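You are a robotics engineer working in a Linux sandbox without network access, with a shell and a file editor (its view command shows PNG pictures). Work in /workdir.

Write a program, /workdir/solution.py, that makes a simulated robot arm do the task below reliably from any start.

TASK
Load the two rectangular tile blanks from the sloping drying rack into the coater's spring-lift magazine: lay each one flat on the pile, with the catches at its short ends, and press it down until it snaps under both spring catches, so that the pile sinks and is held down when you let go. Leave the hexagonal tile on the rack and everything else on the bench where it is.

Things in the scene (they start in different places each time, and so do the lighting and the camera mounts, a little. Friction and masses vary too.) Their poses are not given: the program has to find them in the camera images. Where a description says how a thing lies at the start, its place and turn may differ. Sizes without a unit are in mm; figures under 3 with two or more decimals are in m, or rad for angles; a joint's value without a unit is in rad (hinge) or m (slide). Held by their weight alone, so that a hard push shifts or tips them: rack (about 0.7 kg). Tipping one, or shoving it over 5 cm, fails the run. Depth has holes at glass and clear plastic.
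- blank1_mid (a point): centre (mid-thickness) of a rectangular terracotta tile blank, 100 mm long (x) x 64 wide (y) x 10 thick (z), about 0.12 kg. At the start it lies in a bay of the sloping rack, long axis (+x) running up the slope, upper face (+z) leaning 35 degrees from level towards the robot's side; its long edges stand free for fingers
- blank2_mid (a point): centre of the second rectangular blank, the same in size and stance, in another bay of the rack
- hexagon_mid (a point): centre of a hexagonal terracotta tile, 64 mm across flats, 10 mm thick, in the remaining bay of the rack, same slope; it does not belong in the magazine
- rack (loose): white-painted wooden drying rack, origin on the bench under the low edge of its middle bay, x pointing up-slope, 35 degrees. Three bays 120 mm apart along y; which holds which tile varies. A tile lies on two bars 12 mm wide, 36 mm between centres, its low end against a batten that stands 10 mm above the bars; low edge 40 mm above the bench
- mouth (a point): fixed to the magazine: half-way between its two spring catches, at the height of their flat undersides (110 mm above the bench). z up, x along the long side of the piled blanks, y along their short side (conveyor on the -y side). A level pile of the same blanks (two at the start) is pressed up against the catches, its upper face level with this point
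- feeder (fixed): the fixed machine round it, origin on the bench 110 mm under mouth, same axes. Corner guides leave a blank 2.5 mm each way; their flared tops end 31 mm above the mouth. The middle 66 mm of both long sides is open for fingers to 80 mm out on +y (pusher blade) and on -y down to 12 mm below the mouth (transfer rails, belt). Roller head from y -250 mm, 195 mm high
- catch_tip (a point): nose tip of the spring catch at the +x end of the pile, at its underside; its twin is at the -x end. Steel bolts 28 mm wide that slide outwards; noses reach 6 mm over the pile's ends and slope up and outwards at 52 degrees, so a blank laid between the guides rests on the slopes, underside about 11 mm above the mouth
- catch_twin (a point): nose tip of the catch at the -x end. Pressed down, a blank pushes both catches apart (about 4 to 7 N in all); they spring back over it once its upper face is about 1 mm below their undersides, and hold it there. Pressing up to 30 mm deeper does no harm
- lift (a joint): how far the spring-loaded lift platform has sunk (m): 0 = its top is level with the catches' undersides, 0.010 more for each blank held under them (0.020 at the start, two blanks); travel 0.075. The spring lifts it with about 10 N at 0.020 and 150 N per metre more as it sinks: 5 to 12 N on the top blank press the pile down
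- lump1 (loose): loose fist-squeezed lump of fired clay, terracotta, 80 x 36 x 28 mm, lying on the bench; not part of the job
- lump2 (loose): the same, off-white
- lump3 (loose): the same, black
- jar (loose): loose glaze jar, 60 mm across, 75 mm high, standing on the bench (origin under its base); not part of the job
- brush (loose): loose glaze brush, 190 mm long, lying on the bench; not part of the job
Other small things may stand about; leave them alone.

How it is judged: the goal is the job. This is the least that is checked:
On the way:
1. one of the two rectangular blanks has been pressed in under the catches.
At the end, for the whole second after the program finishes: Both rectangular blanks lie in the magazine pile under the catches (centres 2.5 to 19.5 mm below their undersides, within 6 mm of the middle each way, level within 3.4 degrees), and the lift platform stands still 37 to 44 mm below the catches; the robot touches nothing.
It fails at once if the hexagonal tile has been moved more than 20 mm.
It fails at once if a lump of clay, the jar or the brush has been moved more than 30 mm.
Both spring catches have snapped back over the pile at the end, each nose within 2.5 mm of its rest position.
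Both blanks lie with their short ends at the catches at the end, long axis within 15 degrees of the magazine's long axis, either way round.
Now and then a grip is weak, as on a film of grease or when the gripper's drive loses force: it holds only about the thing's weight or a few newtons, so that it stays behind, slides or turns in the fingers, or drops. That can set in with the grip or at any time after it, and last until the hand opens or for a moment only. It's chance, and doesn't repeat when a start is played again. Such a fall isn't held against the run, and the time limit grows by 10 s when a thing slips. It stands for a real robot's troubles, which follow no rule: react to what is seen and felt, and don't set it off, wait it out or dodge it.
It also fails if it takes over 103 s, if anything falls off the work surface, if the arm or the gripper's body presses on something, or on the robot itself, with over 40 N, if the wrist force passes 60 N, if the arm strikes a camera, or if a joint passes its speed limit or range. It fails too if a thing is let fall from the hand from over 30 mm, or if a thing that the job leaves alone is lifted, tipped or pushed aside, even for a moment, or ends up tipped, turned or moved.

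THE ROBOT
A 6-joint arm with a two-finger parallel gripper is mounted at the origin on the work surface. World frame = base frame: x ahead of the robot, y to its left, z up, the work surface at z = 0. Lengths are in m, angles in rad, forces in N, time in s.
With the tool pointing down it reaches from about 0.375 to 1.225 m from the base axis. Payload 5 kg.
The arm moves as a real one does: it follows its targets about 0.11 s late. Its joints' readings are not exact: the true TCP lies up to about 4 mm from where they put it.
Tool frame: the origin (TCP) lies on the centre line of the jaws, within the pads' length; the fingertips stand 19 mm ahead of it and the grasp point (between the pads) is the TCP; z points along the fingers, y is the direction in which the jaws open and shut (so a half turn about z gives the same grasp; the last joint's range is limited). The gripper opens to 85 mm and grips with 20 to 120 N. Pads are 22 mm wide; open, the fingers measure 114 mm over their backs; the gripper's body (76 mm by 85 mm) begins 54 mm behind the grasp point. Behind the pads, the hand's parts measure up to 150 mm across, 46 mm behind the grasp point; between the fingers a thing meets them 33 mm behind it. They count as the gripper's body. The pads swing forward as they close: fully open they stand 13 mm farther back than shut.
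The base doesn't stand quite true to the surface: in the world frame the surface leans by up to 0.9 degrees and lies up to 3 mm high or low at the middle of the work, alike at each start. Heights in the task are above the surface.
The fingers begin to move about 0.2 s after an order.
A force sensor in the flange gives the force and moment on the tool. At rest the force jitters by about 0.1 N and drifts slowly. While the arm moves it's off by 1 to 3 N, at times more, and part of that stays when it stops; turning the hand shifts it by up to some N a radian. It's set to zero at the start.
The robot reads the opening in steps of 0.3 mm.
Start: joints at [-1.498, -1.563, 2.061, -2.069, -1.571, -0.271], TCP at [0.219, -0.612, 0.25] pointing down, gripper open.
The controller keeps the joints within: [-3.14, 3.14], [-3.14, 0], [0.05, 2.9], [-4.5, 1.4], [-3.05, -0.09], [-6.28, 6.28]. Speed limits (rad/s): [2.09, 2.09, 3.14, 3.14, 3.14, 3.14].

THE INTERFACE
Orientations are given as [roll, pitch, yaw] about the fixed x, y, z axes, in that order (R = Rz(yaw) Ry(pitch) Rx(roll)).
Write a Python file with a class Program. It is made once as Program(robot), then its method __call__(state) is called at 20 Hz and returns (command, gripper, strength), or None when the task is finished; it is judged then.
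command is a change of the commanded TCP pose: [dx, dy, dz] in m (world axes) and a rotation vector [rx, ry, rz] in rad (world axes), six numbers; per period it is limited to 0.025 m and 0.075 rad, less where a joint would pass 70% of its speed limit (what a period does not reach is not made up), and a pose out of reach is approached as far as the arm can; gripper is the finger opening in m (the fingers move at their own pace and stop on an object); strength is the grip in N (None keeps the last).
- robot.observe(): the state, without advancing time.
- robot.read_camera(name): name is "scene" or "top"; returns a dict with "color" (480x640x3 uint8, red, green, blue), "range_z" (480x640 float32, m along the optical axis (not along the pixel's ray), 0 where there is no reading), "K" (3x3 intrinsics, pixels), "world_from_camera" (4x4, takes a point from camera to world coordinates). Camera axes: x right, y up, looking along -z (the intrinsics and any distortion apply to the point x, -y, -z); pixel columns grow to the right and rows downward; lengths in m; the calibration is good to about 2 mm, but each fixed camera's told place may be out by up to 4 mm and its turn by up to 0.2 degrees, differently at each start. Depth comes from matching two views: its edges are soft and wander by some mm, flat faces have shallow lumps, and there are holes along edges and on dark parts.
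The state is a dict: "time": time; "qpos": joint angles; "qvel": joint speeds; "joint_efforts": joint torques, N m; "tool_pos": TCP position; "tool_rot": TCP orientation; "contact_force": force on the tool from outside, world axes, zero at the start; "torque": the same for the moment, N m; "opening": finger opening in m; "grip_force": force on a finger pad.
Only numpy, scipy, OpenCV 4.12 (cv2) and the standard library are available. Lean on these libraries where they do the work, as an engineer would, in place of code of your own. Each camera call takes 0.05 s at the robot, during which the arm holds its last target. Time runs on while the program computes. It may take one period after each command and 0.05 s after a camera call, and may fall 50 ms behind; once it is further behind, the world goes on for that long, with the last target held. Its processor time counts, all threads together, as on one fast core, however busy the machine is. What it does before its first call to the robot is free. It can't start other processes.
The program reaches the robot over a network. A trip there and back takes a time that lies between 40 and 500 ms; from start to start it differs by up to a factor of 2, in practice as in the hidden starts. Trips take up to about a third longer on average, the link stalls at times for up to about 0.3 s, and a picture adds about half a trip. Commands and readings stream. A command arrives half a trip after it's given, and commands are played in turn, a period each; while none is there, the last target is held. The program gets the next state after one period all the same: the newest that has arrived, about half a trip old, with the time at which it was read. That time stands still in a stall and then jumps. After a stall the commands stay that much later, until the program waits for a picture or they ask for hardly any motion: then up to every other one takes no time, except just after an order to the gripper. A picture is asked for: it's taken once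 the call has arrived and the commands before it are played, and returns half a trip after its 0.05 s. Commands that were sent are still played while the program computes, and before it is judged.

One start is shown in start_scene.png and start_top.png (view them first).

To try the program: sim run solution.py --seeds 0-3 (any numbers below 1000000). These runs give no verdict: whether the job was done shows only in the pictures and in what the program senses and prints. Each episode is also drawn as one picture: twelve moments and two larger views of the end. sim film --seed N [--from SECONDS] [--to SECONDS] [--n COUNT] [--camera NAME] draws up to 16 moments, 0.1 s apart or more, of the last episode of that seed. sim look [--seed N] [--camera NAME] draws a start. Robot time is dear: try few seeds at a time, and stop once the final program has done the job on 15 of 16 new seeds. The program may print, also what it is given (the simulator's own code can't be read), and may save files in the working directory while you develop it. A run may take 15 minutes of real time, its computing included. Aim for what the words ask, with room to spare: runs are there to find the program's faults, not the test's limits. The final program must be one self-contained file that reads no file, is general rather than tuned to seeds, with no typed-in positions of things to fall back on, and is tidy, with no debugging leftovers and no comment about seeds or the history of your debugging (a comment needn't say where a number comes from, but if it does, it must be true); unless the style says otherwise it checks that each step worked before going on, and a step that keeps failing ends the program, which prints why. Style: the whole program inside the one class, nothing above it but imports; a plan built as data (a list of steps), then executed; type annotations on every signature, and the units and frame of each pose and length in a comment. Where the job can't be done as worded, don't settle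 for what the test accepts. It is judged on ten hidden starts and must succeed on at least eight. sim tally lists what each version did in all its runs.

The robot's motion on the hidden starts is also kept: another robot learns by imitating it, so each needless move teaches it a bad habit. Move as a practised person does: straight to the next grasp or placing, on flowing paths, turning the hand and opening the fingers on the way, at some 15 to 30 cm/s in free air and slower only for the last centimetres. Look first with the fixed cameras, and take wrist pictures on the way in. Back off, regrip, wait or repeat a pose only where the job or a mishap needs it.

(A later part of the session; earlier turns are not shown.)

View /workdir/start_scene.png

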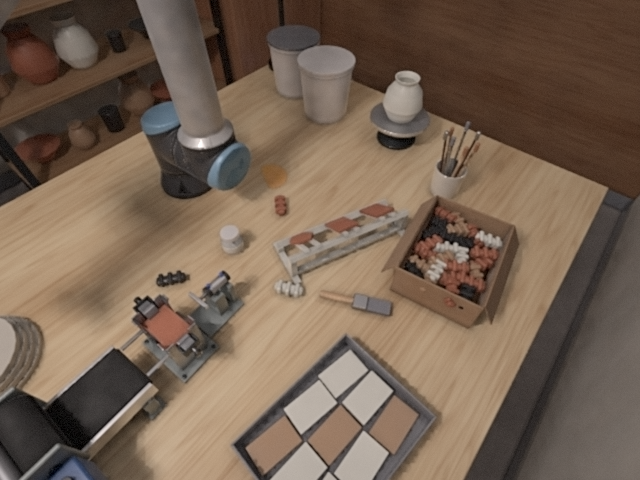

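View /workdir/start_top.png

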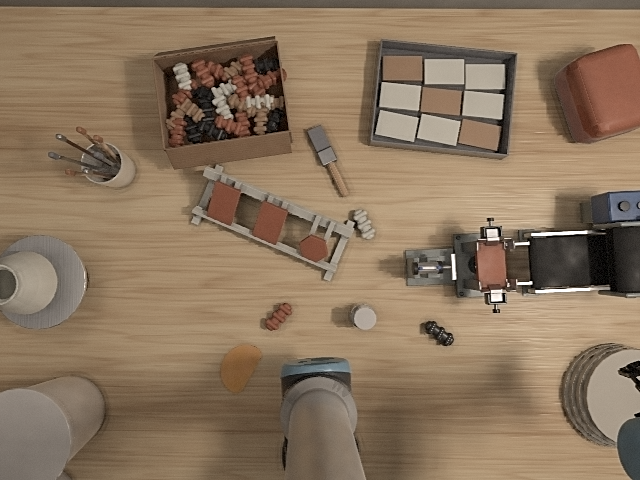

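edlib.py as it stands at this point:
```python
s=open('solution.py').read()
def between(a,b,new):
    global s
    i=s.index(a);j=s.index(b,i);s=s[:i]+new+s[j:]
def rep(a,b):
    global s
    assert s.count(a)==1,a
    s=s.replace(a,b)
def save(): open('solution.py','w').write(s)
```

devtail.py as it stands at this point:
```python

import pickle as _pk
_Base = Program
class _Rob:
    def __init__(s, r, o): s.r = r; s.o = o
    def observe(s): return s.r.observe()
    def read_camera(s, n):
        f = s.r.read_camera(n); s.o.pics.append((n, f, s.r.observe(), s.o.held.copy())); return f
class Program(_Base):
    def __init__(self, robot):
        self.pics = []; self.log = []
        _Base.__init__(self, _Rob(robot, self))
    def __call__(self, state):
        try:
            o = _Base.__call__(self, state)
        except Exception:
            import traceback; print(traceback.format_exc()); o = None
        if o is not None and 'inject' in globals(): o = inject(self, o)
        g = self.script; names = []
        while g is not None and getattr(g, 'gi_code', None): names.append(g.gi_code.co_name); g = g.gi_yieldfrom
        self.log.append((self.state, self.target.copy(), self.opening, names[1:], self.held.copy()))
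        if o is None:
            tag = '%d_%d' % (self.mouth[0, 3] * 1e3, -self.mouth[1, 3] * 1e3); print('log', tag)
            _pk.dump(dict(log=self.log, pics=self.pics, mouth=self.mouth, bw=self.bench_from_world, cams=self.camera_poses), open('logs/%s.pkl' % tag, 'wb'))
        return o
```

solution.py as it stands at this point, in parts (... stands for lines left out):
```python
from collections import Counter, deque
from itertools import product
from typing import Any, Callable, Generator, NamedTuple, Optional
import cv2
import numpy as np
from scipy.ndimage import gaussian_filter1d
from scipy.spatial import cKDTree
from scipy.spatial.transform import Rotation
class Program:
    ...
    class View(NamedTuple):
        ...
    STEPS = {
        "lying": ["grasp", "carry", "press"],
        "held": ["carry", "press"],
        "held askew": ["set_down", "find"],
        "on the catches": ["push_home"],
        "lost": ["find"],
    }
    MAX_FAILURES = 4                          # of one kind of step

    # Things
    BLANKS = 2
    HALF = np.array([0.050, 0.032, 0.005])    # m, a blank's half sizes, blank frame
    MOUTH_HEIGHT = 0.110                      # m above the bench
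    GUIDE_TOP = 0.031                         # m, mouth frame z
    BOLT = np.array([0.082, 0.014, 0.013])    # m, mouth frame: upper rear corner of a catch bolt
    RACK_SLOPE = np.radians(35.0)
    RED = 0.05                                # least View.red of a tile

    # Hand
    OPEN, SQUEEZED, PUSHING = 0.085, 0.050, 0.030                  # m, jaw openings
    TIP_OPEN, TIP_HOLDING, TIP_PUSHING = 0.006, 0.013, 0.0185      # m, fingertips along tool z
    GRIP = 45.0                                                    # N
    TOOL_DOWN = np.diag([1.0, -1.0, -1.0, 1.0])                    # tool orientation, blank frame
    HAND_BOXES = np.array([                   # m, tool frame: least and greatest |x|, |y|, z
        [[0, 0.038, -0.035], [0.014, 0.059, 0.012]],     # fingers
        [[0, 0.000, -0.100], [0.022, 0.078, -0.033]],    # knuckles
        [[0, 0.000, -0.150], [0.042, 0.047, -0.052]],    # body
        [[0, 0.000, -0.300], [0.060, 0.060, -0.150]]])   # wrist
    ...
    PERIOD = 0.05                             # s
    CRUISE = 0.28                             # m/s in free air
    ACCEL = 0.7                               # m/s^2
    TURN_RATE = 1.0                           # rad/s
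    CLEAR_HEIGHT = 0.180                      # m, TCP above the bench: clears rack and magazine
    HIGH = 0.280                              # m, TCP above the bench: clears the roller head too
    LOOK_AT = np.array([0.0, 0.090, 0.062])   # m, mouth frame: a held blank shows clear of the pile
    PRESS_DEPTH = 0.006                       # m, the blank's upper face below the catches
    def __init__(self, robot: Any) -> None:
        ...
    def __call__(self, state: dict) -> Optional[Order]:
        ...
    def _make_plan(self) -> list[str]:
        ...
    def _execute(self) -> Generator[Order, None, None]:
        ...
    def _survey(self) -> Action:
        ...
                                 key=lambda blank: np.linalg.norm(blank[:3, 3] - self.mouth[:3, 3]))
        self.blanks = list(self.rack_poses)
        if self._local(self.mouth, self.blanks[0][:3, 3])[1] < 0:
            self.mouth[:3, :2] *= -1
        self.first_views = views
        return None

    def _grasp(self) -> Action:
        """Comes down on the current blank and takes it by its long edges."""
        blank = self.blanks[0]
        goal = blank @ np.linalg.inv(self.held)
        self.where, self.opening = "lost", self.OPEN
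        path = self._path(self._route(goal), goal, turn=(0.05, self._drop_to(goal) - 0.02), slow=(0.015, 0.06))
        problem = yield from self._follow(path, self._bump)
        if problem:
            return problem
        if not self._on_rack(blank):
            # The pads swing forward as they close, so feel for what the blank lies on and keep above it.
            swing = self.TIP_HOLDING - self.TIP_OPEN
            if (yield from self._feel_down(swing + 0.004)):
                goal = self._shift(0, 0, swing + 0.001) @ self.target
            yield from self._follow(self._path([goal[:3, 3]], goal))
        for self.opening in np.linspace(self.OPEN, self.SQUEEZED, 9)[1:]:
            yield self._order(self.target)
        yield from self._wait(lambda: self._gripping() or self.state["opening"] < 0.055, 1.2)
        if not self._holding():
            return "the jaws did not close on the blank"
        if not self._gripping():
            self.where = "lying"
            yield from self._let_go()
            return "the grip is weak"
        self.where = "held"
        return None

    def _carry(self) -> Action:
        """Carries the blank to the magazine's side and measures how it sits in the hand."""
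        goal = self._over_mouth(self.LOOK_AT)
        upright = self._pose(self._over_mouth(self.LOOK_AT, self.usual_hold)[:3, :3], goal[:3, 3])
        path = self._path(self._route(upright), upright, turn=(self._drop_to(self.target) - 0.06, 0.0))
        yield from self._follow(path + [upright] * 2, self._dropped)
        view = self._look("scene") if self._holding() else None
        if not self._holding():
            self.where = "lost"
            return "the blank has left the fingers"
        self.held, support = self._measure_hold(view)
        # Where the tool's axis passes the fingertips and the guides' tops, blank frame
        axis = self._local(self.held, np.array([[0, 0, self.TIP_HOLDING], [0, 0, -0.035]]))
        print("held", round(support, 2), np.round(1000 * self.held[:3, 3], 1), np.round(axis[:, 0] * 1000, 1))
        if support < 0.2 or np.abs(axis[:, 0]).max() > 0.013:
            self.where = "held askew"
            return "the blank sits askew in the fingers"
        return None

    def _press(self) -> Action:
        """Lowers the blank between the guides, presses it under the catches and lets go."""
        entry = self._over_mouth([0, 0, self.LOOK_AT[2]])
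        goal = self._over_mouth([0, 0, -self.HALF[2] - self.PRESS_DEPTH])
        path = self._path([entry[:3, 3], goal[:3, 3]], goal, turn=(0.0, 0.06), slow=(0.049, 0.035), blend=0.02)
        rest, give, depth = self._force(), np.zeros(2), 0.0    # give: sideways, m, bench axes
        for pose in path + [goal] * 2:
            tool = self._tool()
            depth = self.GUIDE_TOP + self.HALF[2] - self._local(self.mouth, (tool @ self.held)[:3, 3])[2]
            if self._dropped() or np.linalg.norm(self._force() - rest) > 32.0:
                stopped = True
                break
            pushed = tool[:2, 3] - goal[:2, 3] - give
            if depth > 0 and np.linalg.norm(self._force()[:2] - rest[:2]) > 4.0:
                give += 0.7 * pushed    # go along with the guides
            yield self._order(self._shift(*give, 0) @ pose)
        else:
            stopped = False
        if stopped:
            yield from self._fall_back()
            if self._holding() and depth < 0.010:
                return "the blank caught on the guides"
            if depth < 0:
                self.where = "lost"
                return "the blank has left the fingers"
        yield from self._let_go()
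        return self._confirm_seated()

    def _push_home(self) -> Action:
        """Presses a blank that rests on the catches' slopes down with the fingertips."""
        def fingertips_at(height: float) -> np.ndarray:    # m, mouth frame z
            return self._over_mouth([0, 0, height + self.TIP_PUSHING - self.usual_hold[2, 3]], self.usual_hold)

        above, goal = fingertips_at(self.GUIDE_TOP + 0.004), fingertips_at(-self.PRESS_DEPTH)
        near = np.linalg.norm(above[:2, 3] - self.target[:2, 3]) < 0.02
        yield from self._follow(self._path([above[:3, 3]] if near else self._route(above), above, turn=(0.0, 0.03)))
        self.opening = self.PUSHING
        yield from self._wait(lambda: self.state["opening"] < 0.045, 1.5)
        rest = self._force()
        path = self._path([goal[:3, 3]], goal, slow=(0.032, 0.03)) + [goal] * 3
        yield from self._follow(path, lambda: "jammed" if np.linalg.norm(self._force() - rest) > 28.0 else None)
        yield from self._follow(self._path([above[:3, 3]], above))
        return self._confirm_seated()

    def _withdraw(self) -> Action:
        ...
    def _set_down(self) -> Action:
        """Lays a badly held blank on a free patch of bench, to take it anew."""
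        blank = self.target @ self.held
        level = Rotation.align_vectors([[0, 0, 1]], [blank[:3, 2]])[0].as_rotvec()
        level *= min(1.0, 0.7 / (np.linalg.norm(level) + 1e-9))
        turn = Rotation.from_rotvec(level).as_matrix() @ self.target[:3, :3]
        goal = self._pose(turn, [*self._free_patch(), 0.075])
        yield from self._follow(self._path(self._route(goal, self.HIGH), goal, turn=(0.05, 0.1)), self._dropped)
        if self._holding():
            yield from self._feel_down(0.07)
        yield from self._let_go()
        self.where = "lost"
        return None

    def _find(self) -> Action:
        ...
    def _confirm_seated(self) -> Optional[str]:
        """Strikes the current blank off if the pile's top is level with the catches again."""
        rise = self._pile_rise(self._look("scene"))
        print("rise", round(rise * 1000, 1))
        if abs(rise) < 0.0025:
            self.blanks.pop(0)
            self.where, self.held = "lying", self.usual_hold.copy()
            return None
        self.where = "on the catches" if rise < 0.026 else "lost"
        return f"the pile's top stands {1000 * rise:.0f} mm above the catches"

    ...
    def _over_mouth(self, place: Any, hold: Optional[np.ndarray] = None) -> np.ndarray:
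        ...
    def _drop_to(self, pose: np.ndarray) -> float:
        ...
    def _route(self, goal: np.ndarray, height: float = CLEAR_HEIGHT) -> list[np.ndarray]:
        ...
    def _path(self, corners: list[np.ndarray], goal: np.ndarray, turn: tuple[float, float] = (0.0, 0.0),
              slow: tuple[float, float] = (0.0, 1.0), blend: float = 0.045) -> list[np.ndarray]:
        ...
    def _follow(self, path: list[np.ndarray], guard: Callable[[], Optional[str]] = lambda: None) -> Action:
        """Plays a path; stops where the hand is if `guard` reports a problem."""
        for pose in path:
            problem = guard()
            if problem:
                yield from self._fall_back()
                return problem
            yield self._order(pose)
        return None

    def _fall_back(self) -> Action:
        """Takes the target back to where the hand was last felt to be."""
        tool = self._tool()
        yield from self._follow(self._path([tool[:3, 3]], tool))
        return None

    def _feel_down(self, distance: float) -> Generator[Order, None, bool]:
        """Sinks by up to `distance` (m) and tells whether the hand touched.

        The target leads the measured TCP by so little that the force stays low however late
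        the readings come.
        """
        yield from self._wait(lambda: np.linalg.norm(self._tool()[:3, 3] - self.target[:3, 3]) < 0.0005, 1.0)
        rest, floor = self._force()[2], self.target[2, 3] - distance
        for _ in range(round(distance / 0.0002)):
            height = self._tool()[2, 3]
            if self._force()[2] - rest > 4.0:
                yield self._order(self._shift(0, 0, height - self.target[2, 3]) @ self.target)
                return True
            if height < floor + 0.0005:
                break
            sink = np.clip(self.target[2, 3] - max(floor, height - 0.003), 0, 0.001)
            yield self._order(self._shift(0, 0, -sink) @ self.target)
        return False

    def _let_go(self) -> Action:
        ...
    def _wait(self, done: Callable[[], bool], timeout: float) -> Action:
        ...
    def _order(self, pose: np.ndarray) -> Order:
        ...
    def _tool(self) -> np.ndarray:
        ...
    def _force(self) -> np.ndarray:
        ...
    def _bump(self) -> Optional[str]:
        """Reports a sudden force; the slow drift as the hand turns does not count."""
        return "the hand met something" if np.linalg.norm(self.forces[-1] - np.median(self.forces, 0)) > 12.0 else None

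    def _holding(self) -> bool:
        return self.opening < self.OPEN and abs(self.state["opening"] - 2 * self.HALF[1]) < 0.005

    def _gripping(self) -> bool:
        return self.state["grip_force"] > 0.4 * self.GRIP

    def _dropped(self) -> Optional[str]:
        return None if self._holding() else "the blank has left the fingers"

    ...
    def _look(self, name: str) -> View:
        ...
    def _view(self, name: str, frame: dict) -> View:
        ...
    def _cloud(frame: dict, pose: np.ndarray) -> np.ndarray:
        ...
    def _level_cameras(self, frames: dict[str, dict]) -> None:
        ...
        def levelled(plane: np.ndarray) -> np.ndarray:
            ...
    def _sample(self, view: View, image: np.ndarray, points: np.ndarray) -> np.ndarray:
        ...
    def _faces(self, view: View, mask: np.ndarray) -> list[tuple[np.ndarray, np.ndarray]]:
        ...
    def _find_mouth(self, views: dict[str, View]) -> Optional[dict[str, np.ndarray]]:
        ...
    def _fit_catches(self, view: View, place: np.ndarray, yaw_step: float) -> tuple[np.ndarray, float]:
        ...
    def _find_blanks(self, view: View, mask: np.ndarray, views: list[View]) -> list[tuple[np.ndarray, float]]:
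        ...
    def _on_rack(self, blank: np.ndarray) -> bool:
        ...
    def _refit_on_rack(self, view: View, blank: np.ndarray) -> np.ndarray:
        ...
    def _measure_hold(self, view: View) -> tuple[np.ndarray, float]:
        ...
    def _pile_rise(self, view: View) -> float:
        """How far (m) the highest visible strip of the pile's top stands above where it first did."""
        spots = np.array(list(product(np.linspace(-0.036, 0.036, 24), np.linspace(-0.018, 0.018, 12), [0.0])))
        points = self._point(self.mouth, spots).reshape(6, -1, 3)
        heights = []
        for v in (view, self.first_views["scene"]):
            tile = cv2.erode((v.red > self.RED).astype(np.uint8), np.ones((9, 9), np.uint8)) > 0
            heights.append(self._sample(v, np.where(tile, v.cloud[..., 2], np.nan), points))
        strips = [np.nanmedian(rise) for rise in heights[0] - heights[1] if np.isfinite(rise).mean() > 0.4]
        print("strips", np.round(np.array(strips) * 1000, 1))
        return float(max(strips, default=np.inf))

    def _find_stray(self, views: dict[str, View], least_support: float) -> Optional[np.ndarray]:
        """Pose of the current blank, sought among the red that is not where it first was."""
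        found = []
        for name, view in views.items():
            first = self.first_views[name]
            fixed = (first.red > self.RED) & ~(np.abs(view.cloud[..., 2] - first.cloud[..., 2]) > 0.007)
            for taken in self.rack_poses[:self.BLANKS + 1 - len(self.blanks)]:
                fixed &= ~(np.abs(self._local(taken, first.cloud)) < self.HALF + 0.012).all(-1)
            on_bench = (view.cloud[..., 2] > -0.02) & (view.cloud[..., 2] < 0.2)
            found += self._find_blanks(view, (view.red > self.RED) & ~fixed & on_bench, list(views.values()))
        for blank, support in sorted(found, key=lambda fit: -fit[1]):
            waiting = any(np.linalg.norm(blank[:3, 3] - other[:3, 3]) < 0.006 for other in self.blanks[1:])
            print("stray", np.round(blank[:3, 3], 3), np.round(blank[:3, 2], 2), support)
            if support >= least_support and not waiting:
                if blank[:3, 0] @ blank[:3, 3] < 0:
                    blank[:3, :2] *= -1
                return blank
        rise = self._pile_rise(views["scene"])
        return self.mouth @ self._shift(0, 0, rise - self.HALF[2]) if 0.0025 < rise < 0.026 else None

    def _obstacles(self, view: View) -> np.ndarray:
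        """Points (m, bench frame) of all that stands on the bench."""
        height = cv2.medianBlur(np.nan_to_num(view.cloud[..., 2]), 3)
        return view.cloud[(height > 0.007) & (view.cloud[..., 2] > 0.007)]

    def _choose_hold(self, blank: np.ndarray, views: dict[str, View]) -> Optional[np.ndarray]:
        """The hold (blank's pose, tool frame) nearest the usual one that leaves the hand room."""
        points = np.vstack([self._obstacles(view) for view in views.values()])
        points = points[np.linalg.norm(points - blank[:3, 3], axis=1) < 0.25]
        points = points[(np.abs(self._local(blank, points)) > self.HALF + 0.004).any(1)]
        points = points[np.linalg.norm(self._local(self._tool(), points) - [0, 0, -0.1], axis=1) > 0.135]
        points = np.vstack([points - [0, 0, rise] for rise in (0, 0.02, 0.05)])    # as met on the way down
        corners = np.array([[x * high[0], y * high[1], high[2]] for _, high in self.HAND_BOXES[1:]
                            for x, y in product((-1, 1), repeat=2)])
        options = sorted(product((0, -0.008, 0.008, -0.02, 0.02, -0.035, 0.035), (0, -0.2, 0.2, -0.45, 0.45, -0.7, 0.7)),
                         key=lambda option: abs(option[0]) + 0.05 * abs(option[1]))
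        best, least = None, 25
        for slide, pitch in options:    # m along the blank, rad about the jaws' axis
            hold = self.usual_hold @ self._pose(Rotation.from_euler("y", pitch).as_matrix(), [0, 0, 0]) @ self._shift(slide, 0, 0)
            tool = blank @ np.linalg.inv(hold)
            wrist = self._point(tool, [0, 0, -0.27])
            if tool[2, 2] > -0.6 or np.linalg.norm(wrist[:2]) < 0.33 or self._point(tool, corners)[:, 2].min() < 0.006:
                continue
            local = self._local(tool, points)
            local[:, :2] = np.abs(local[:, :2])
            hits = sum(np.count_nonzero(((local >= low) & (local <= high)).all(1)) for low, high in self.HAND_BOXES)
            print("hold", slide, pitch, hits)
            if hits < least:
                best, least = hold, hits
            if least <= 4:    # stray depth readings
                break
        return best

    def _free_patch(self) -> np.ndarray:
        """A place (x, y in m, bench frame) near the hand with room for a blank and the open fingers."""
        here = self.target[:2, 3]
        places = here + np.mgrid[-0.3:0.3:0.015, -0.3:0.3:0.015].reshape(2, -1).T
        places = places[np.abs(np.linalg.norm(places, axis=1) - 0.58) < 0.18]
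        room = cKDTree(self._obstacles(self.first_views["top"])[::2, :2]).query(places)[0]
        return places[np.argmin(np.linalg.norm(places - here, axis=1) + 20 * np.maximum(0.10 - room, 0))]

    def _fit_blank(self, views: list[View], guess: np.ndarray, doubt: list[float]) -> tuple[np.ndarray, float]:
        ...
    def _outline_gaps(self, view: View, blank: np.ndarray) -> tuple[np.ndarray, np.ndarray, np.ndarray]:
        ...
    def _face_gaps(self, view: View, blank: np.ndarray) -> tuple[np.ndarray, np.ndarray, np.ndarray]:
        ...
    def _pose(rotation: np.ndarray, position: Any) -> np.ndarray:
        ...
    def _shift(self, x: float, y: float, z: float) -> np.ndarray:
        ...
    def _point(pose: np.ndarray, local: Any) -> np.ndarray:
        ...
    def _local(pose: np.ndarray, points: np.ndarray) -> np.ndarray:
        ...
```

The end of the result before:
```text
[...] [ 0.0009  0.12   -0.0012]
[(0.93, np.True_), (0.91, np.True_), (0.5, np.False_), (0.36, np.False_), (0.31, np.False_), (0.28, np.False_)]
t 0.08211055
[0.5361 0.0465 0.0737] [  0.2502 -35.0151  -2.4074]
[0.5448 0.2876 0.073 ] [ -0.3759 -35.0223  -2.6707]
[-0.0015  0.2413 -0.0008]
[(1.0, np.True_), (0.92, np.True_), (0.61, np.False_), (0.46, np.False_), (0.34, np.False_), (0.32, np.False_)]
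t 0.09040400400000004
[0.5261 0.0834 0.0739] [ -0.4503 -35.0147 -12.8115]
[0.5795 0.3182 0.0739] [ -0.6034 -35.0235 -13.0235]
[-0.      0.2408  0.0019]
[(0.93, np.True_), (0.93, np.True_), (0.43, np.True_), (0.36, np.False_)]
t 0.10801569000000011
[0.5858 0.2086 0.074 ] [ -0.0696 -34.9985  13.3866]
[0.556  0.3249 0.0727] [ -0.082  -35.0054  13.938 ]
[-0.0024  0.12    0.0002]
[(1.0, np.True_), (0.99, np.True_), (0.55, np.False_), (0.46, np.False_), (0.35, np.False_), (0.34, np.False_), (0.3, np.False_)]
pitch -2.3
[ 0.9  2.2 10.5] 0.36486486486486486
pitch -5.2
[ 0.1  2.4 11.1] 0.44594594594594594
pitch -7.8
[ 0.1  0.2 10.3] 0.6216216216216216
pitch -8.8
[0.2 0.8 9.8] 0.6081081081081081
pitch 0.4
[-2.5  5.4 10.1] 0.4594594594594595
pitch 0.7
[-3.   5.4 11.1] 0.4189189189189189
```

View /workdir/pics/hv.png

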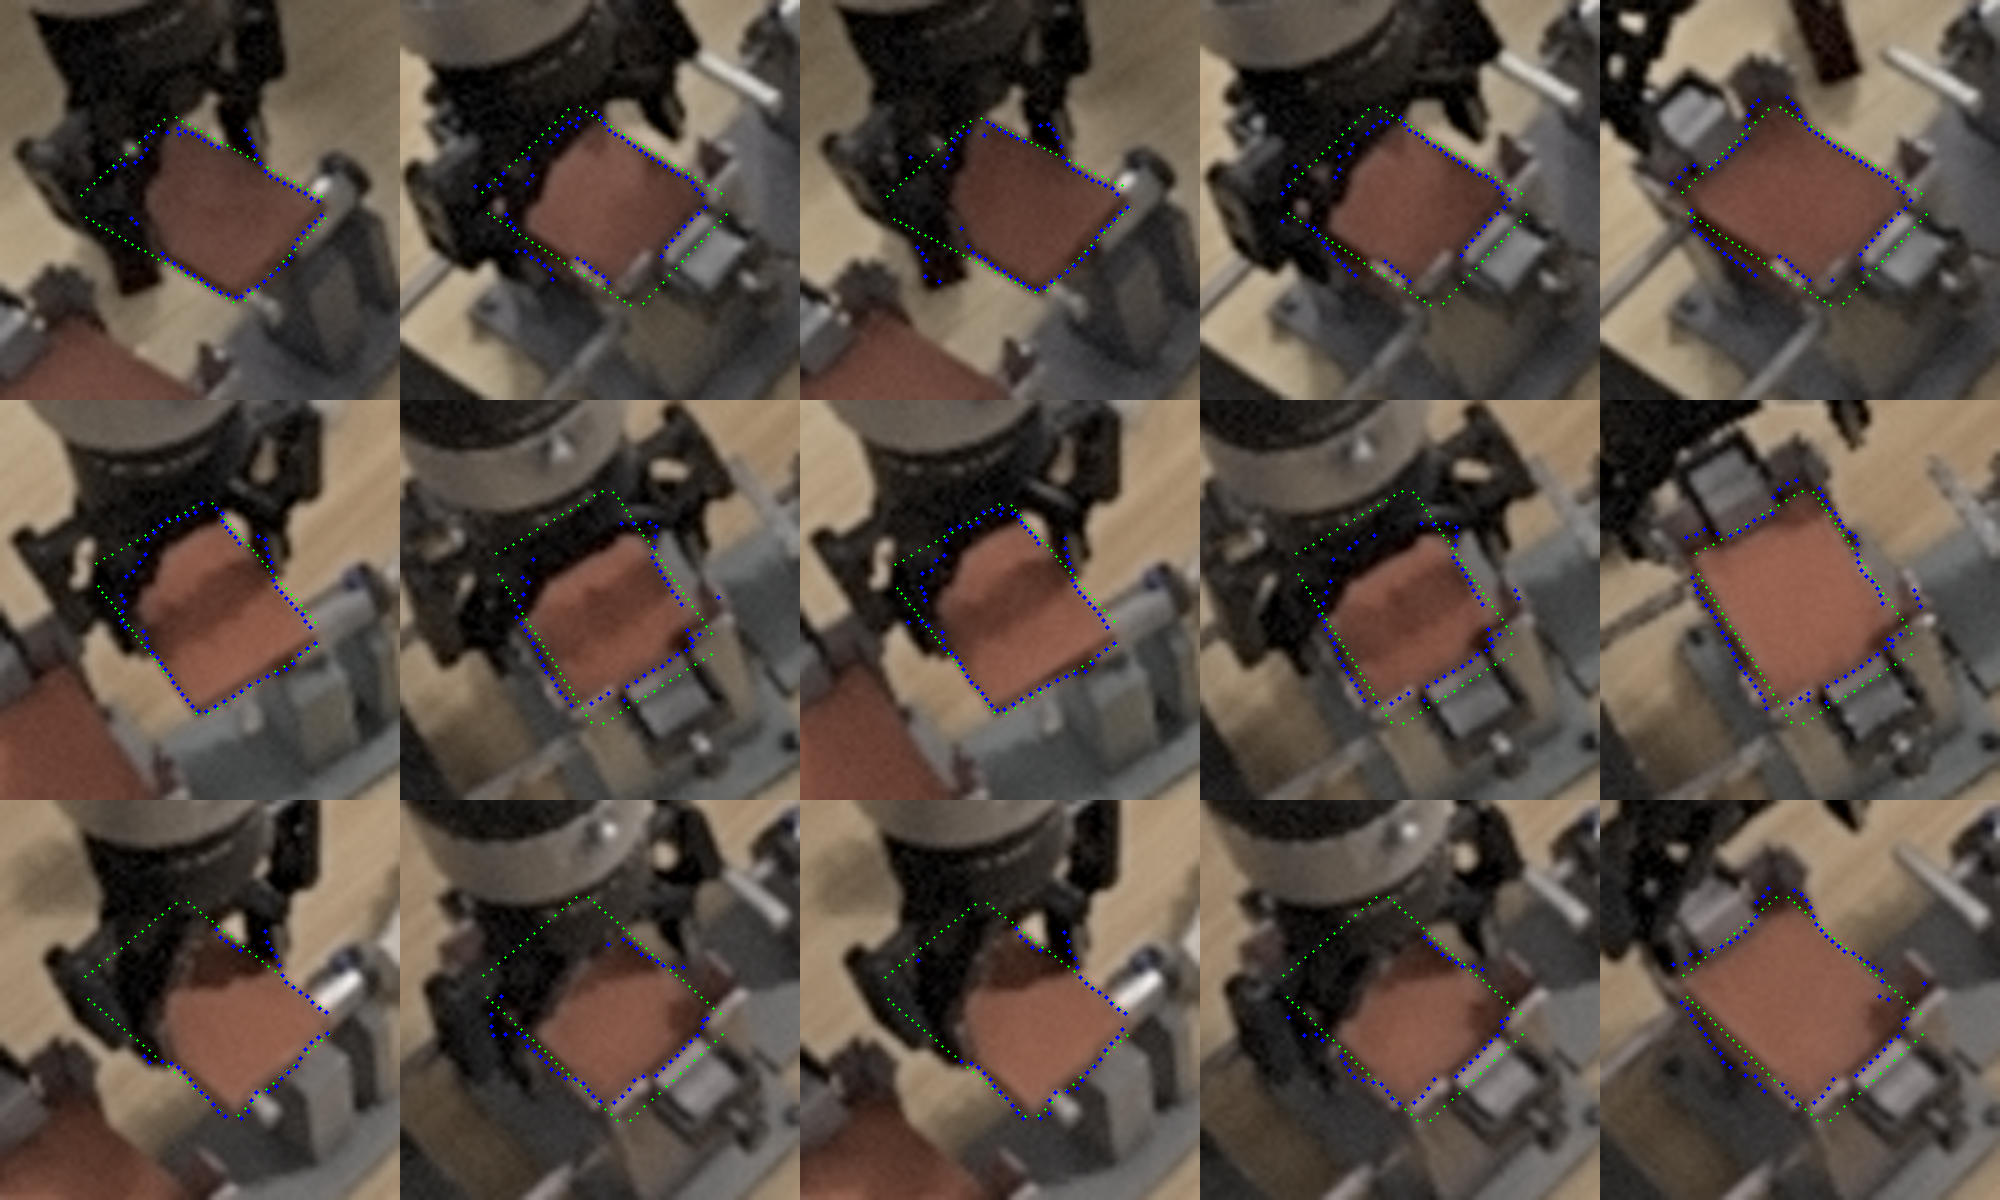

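```bash
cd /workdir; cp v1.py solution.py; cat > ed.py <<'E'
from edlib import *
between("    def _grasp(","    def _push_home",'''    def _grasp(self) -> Action:
        """Comes down on the current blank and takes it by its long edges."""
        blank = self.blanks[0]
        goal = stop = blank @ np.linalg.inv(self.held)
        if not self._on_rack(blank):
            tips = self._point(goal, list(product((-0.012, 0.012), (-0.055, 0.055), [self.TIP_OPEN])))
            stop = self._shift(0, 0, max(0.002, 0.009 - tips[:, 2].min())) @ goal
        self.where, self.opening = "lost", self.OPEN
        path = self._path(self._route(stop), stop, turn=(0.05, self._drop_to(stop) - 0.02), slow=(0.015, 0.06))
        problem = yield from self._follow(path, self._bump)
        if problem:
            yield from self._fall_back()
            return problem
        if stop is not goal:
            # The pads swing forward as they close, so feel for what the blank lies on and keep above it.
            swing = self.TIP_HOLDING - self.TIP_OPEN
            if (yield from self._feel_down(stop[2, 3] - goal[2, 3] + swing + 0.003)):
                goal = self._shift(0, 0, swing + 0.0015) @ self.target
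            yield from self._follow(self._path([goal[:3, 3]], goal) + [goal] * 2)
        for opening in np.linspace(self.OPEN, self.SQUEEZED, 9)[1:]:
            self.opening = opening
            yield self._order(self.target)
        yield from self._wait(lambda: self._gripping() or self.state["opening"] < 0.055, 1.2)
        if not self._holding():
            return "the jaws did not close on the blank"
        if not self._gripping():
            self.where = "lying"
            yield from self._let_go()
            return "the grip is weak"
        self.where = "held" if self._hold_fits_mouth() else "held askew"
        return None if self.where == "held" else "there was only room to take the blank askew"

    def _carry(self) -> Action:
        """Carries the blank to the magazine's side and measures how it sits in the hand."""
        goal = self._over_mouth(self.LOOK_AT)
        path = self._path(self._route(goal), goal, turn=(self._drop_to(self.target) - 0.06, 0.0))
        yield from self._follow(path + [goal] * 2, self._dropped)
        view = self._look("scene") if self._holding() else None
        if not self._holding():
            self.where = "lost"
            return self._dropped()
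        self.held, support = self._measure_hold(view)
        print("held", round(support, 2), np.round(1000 * self.held[:3, 3], 1))
        if support < 0.25 or not self._hold_fits_mouth():
            self.where = "held askew"
            return "the blank sits askew in the fingers"
        return None

    def _press(self) -> Action:
        """Lowers the blank between the guides, presses it under the catches and lets go."""
        entry = self._over_mouth([0, 0, self.LOOK_AT[2]])
        goal = self._over_mouth([0, 0, -self.HALF[2] - self.PRESS_DEPTH])
        path = self._path([entry[:3, 3], goal[:3, 3]], goal, turn=(0.0, 0.06), slow=(0.049, 0.035), blend=0.02)
        rest, give = self._force(), np.zeros(2)    # give: sideways, m, bench axes
        for pose in path + [goal] * 2:
            tool, force = self._tool(), self._force() - rest
            underside = self._local(self.mouth, (tool @ self.held)[:3, 3])[2] - self.HALF[2]    # m, mouth frame z
            problem = self._dropped() or ("the blank jammed" if np.linalg.norm(force) > 30.0 else None)
            if problem:
                yield from self._fall_back()
                if self._holding() and underside > self.GUIDE_TOP - 0.010:
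                    return problem
                if underside > -0.004:
                    self.where = "lost"
                    return problem
                break
            if underside < self.GUIDE_TOP and np.linalg.norm(force[:2]) > 4.0:
                give += 0.7 * (tool[:2, 3] - goal[:2, 3] - give)    # go where the guides push the hand
            yield self._order(self._shift(*give, 0) @ pose)
        print("give", np.round(give * 1000, 1))
        yield from self._let_go()
        return self._confirm_seated()

''')
rep('''        yield from self._follow(path, lambda: "jammed" if np.linalg.norm(self._force() - rest) > 28.0 else None)
''','''        if (yield from self._follow(path, lambda: "jammed" if np.linalg.norm(self._force() - rest) > 25.0 else None)):
            yield from self._fall_back()
''')
between("        goal = self._pose(turn, [*self._free_patch()","        yield from self._let_go()",'''        underside = np.array(list(product((-1, 1), (-1, 1), [-1]))) * self.HALF
        lowest = (self._point(self.held, underside) @ turn.T)[:, 2].min()
        goal = self._pose(turn, [*self._free_patch(), 0.016 - lowest])
        path = self._path(self._route(goal, self.HIGH), goal, turn=(0.1, 0.1), slow=(0.05, 0.03))
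        if (yield from self._follow(path, lambda: self._dropped() or self._bump())):
            yield from self._fall_back()
        else:
            yield from self._feel_down(0.02)
''')
rep("abs(rise) < 0.0025","abs(rise) < self.SEATED")
rep("0.0025 < rise < 0.026","self.SEATED < rise < 0.026")
rep("    RACK_SLOPE =","    SEATED = 0.0035                           # m, most that a caught pile's top may seem raised\n    RACK_SLOPE =")
rep("np.ones((9, 9)","np.ones((7, 7)")
rep('''"""Plays a path; stops where the hand is if `guard` reports a problem."""''','''"""Plays a path until `guard` reports a problem."""''')
rep('''                yield from self._fall_back()
                return problem
            yield self._order(pose)''','''                return problem
            yield self._order(pose)''')
rep('''        tool = self._tool()
        yield from self._follow(self._path([tool[:3, 3]], tool))
''','''        start, tool = self.target[:3, 3], self._tool()[:3, 3]
        for position in np.linspace(start, tool, int(np.linalg.norm(tool - start) / 0.012) + 2)[1:]:
            yield self._order(self._pose(self.target[:3, :3], position))
''')
rep("distance / 0.0002","distance / 0.0001")
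rep("> 4.0:\n                yield self._order(self._shift(0, 0, height","> 3.5:\n                yield self._order(self._shift(0, 0, height")
rep("height - 0.003), 0, 0.001)","height - 0.0015), 0, 0.0004)")
rep('''    def _gripping(''','''    def _hold_fits_mouth(self) -> bool:
        """Whether the fingers would pass between the corner guides with the blank held as it is."""
        along_fingers = np.array([[0, 0, self.TIP_HOLDING], [0, 0, -0.035]])    # m, tool frame
        return bool(np.abs(self._local(self.held, along_fingers)[:, 0]).max() < 0.014)

    def _gripping(''')
between("        height = cv2.medianBlur","    def _choose_hold",'''        height = np.nan_to_num(view.cloud[..., 2])
        step = cv2.morphologyEx(height, cv2.MORPH_GRADIENT, np.ones((3, 3), np.uint8))    # soft depth edges
        return view.cloud[(cv2.medianBlur(height, 5) > 0.009) & (height > 0.009) & (step < 0.016)]

''')
between("        points = np.vstack([points - [0","    def _free_patch",'''        met = points - np.array([[[0, 0, 0]], [[0, 0, 0.02]], [[0, 0, 0.05]]])    # as met on the way down
        corners = np.array([[x * high[0], y * high[1], high[2]] for _, high in self.HAND_BOXES[1:]
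                            for x, y in product((-1, 1), repeat=2)])
        # Slide (m along the blank) and pitch (rad about the jaws' axis), priced in depth points hit
        options = sorted((1000 * abs(slide) + 50 * abs(pitch), slide, pitch) for slide, pitch in product(
            (0, -0.008, 0.008, -0.02, 0.02, -0.035, 0.035), (0, -0.15, 0.15, -0.45, 0.45, -0.7, 0.7)))
        best, least = None, 100.0
        for price, slide, pitch in options:
            if price >= least:
                break
            pitched = self._pose(Rotation.from_euler("y", pitch).as_matrix(), [0, 0, 0])
            hold = self.usual_hold @ pitched @ self._shift(slide, 0, 0)
            tool = blank @ np.linalg.inv(hold)
            wrist = self._point(tool, [0, 0, -0.27])
            if tool[2, 2] > -0.6 or np.linalg.norm(wrist[:2]) < 0.33 or self._point(tool, corners)[:, 2].min() < 0.006:
                continue
            local = self._local(tool, met)
            local[..., :2] = np.abs(local[..., :2])
            hits = np.count_nonzero(np.any([((local >= low) & (local <= high)).all(-1)
                                            for low, high in self.HAND_BOXES], axis=(0, 1)))
            print("hold", slide, pitch, hits)
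            if hits < 30 and price + 2 * hits < least:
                best, least = hold, price + 2 * hits
        return best

''')
rep('''            if support >= least_support and not waiting:
''','''            if support >= least_support and not waiting:
                if self._on_rack(blank) and np.any([np.linalg.norm(blank[:3, 3] - p[:3, 3]) < 0.003 for p in self.rack_poses]):
                    pass
''') if 0 else None
save()
E
python3 ed.py
python3 - <<'E'
s=open('devtail.py').read()
s=s.replace("        if o is None:\n","        if o is None or (np.linalg.norm(self.forces[-1]-self.forces[0])>28 and len(self.log)>getattr(self,'dumped',0)+40):\n            self.dumped=len(self.log)\n")
open('devtail.py','w').write(s)
E
cat > inj.py <<'E'

def inject(self, o):
    g = self.script; names = []
    while g is not None and getattr(g, 'gi_code', None): names.append(g.gi_code.co_name); g = g.gi_yieldfrom
    if '_carry' in names and not hasattr(self, 'done_inj'):
        if not hasattr(self, 'd0'):
            self.d0 = np.linalg.norm(self.target[:2, 3] - self.mouth[:2, 3]) - 0.09
            self.frac = 0.25 + 0.72 * ((self.mouth[0, 3] * 37 + 0.3) % 1)
        if np.linalg.norm(self.target[:2, 3] - self.mouth[:2, 3]) - 0.09 < self.frac * self.d0:
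            self.done_inj = 8; print('inject', self.state['time'], self.frac)
    if getattr(self, 'done_inj', 0) > 0:
        self.done_inj -= 1; return (o[0], 0.075, o[2])
    return o
E
cat solution.py devtail.py inj.py > devi.py; sim run devi.py --seeds 0-3
```

```text
seed 0: ran (42.28 s, 0.29 s of it while the program computed)
  peaks (forces smoothed over 0.04 s; joint_speed as a share of its limit): {'wrist_N': 44.06, 'joint_speed': 0.39}
  printed:
    inject 5.6333 0.8395472181277511
    6.1 s, carry: the blank has left the fingers
    stray [ 0.548 -0.077  0.004] [-0.01  0.05  1.  ] 0.7972972972972973
    hold 0 0 50
    hold 0 -0.15 95
    hold 0 0.15 21
    hold -0.008 0 81
    hold 0.008 0 37
    hold -0.008 -0.15 86
    hold -0.008 0.15 28
    hold 0.008 -0.15 82
    hold 0.008 0.15 36
    hold -0.02 0 82
    hold 0.02 0 65
    hold 0 -0.45 98
    hold 0 0.45 35
    hold -0.02 -0.15 82
    hold -0.02 0.15 81
    hold 0.02 -0.15 64
    hold 0.02 0.15 69
    hold -0.008 -0.45 112
    hold -0.008 0.45 16
    hold 0.008 -0.45 112
    hold 0.008 0.45 66
    hold -0.035 0 79
    hold 0 -0.7 126
    hold 0 0.7 93
    hold 0.035 0 81
    hold -0.035 -0.15 67
    hold -0.035 0.15 80
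    hold -0.02 -0.45 94
    hold -0.02 0.45 5
    hold 0.02 -0.45 129
    hold 0.02 0.45 95
    hold 0.035 -0.15 82
    hold 0.035 0.15 88
    hold -0.008 -0.7 119
    hold -0.008 0.7 82
    hold 0.008 -0.7 115
    hold 0.008 0.7 119
    log 554_329
    12.2 s, carry: the blank has left the fingers
    stray [ 0.546 -0.087  0.005] [-0.    0.08  1.  ] 0.6486486486486487
    strips [ 0.  -0.  -0.  -0.   0.1  0.5]
    stray [ 0.545 -0.086  0.004] [-0.03  0.01  1.  ] 0.9594594594594594
    hold 0 0 4
    hold 0 -0.15 37
    hold 0 0.15 0
    log 554_329
    pitch 10.4
    held 0.61 [-1.8  3.4  9.7]
    give [0. 0.]
    strips [-1.   0.3  0.2  0.1  0.3]
    rise 0.3
    pitch 0.5
    held 0.54 [-5.1  2.4  9.4]
    give [0. 0.]
    strips [ 0.3 -0.2 -0.6  0.2]
    rise 0.3
    strips [-0.6 -0.3 -0.1 -0.5 -0.   0.4]
    rise 0.4
    Both blanks are held under the catches.
    log 554_329
seed 1: ran (14.19 s, 0.88 s of it while the program computed)
  peaks (forces smoothed over 0.04 s; joint_speed as a share of its limit): {'wrist_N': 10.1, 'joint_speed': 0.41}
  printed:
    5.1 s, carry: the blank has left the fingers
    stray [ 0.558 -0.038  0.073] [-0.57 -0.03  0.82] 0.972972972972973
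    hold 0 0 0
    inject 9.4 0.4534399695482885
    9.9 s, carry: the blank has left the fingers
    stray [ 0.59  -0.167  0.037] [-0.14 -0.96  0.25] 0.9459459459459459
    10.4 s, find: there is no room for the fingers at the blank
    stray [ 0.593 -0.142  0.005] [-0.01  0.02  1.  ] 1.0
    hold 0 0 172
    hold 0 -0.15 222
    hold 0 0.15 109
    hold -0.008 0 194
    hold 0.008 0 142
    hold -0.008 -0.15 189
    hold -0.008 0.15 124
    hold 0.008 -0.15 247
    hold 0.008 0.15 118
    hold -0.02 0 184
    hold 0.02 0 132
    hold 0 -0.45 218
    hold 0 0.45 99
    hold -0.02 -0.15 183
    hold -0.02 0.15 185
    hold 0.02 -0.15 175
    hold 0.02 0.15 125
    hold -0.008 -0.45 183
    hold -0.008 0.45 64
    hold 0.008 -0.45 252
    hold 0.008 0.45 128
    hold -0.035 0 207
    hold 0 -0.7 209
    hold 0 0.7 171
    hold 0.035 0 115
    hold -0.035 -0.15 132
    hold -0.035 0.15 206
    hold -0.02 -0.45 90
    hold -0.02 0.45 61
    hold 0.02 -0.45 295
    hold 0.02 0.45 138
    hold 0.035 -0.15 123
    hold 0.035 0.15 121
    hold -0.008 -0.7 135
    hold -0.008 0.7 136
    hold 0.008 -0.7 248
    hold 0.008 0.7 200
    hold -0.02 -0.7 86
    hold -0.02 0.7 46
    hold 0.02 -0.7 309
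    hold 0.02 0.7 301
    hold -0.035 -0.45 67
    hold -0.035 0.45 200
    hold 0.035 -0.45 287
    hold 0.035 0.45 251
    hold -0.035 -0.7 67
    hold -0.035 0.7 101
    hold 0.035 -0.7 313
    hold 0.035 0.7 393
    11.1 s, find: there is no room for the fingers at the blank
    stray [ 0.593 -0.142  0.004] [-0.    0.01  1.  ] 1.0
    hold 0 0 186
    hold 0 -0.15 269
    hold 0 0.15 113
    hold -0.008 0 234
    hold 0.008 0 141
    hold -0.008 -0.15 244
    hold -0.008 0.15 144
    hold 0.008 -0.15 272
    hold 0.008 0.15 114
    hold -0.02 0 233
    hold 0.02 0 123
    hold 0 -0.45 265
    hold 0 0.45 94
    hold -0.02 -0.15 232
    hold -0.02 0.15 231
    hold 0.02 -0.15 166
    hold 0.02 0.15 110
    hold -0.008 -0.45 240
    hold -0.008 0.45 67
    hold 0.008 -0.45 293
    hold 0.008 0.45 125
    hold -0.035 0 248
    hold 0 -0.7 246
    hold 0 0.7 165
    hold 0.035 0 113
    hold -0.035 -0.15 167
    hold -0.035 0.15 246
    hold -0.02 -0.45 122
    hold -0.02 0.45 86
    hold 0.02 -0.45 318
    hold 0.02 0.45 136
    hold 0.035 -0.15 124
    hold 0.035 0.15 111
    hold -0.008 -0.7 177
    hold -0.008 0.7 128
    hold 0.008 -0.7 289
    hold 0.008 0.7 181
    hold -0.02 -0.7 95
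    hold -0.02 0.7 60
    hold 0.02 -0.7 339
    hold 0.02 0.7 302
    hold -0.035 -0.45 79
    hold -0.035 0.45 235
    hold 0.035 -0.45 315
    hold 0.035 0.45 257
    hold -0.035 -0.7 75
    hold -0.035 0.7 104
    hold 0.035 -0.7 352
    hold 0.035 0.7 363
    11.8 s, find: there is no room for the fingers at the blank
    stray [ 0.593 -0.142  0.004] [-0.01 -0.    1.  ] 1.0
    hold 0 0 158
    hold 0 -0.15 230
    hold 0 0.15 105
    hold -0.008 0 202
    hold 0.008 0 126
    hold -0.008 -0.15 201
    hold -0.008 0.15 121
    hold 0.008 -0.15 236
    hold 0.008 0.15 112
    hold -0.02 0 195
    hold 0.02 0 124
    hold 0 -0.45 230
    hold 0 0.45 104
    hold -0.02 -0.15 195
    hold -0.02 0.15 196
    hold 0.02 -0.15 151
    hold 0.02 0.15 127
    hold -0.008 -0.45 201
    hold -0.008 0.45 74
    hold 0.008 -0.45 256
    hold 0.008 0.45 130
    hold -0.035 0 211
    hold 0 -0.7 218
    hold 0 0.7 182
    hold 0.035 0 133
    hold -0.035 -0.15 144
    hold -0.035 0.15 209
    hold -0.02 -0.45 97
    hold -0.02 0.45 79
    hold 0.02 -0.45 284
    hold 0.02 0.45 145
    hold 0.035 -0.15 140
    hold 0.035 0.15 140
    hold -0.008 -0.7 154
    hold -0.008 0.7 144
    hold 0.008 -0.7 266
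    hold 0.008 0.7 195
    hold -0.02 -0.7 85
    hold -0.02 0.7 68
    hold 0.02 -0.7 303
    hold 0.02 0.7 321
    hold -0.035 -0.45 78
    hold -0.035 0.45 205
    hold 0.035 -0.45 295
    hold 0.035 0.45 267
    hold -0.035 -0.7 66
    hold -0.035 0.7 107
    hold 0.035 -0.7 328
    hold 0.035 0.7 457
    12.6 s, find: there is no room for the fingers at the blank
    Giving up: 'find' keeps failing.
    log 404_288
seed 2: ran (32.57 s, 0.21 s of it while the program computed)
  peaks (forces smoothed over 0.04 s; joint_speed as a share of its limit): {'wrist_N': 13.76, 'joint_speed': 0.37}
  printed:
    inject 6.125 0.39415843713135135
    6.7 s, carry: the blank has left the fingers
    stray [ 0.501 -0.108  0.037] [-0.57  0.37  0.74] 0.5405405405405406
    strips [ 0.1  0.2 -0.1 -0.1  0.5  0.5]
    stray [ 0.485 -0.113  0.009] [-0.1   0.03  0.99] 1.0
    hold 0 0 0
    pitch 0.9
    held 0.61 [-1.4  0.7  9. ]
    give [0. 0.]
    strips [ 3.1 -0.2 -0.4 -0.1  0.3]
    rise 3.1
    pitch -0.6
    held 0.59 [-3.4  0.5  8.6]
    give [0. 0.]
    strips [ 0.9 -0.2 -0.4  0.2]
    rise 0.9
    strips [ 0.6  0.8  0.2  0.  -0.9  0.2]
    rise 0.8
    Both blanks are held under the catches.
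    log 537_276
seed 3: ran (11.42 s, 0.47 s of it while the program computed)
  peaks (forces smoothed over 0.04 s; joint_speed as a share of its limit): {'wrist_N': 9.42, 'joint_speed': 0.38}
  printed:
    inject 5.2667 0.9297305240392825
    5.7 s, carry: the blank has left the fingers
    stray [ 0.547 -0.061  0.033] [ 0.38 -0.7   0.61] 0.581081081081081
    stray [ 0.592 -0.024  0.031] [ 0.73 -0.46  0.51] 0.28378378378378377
    strips [-0.1  0.5 -0.4 -0.2 -0.6  0.3]
    stray [ 0.546 -0.06   0.032] [ 0.38 -0.62  0.69] 0.9594594594594594
    hold 0.02 0.15 549
    hold 0.035 0.15 570
    8.4 s, find: there is no room for the fingers at the blank
    stray [ 0.546 -0.06   0.032] [ 0.39 -0.62  0.68] 0.9864864864864865
    hold 0.02 0.15 531
    hold 0.035 0.15 582
    8.9 s, find: there is no room for the fingers at the blank
    stray [ 0.546 -0.06   0.032] [ 0.37 -0.63  0.68] 0.9594594594594594
    hold 0.02 0.15 547
    hold 0.035 0.15 577
    9.4 s, find: there is no room for the fingers at the blank
    stray [ 0.546 -0.06   0.032] [ 0.39 -0.61  0.68] 0.972972972972973
    hold 0.02 0.15 540
    hold 0.035 0.15 560
    9.9 s, find: there is no room for the fingers at the blank
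    Giving up: 'find' keeps failing.
    log 557_268
seed 0 drawn, picture: /workdir/pics/film_16_0.png
seed 1 drawn, picture: /workdir/pics/film_16_1.png
seed 2 drawn, picture: /workdir/pics/film_16_2.png
seed 3 drawn, picture: /workdir/pics/film_16_3.png
4 run
```

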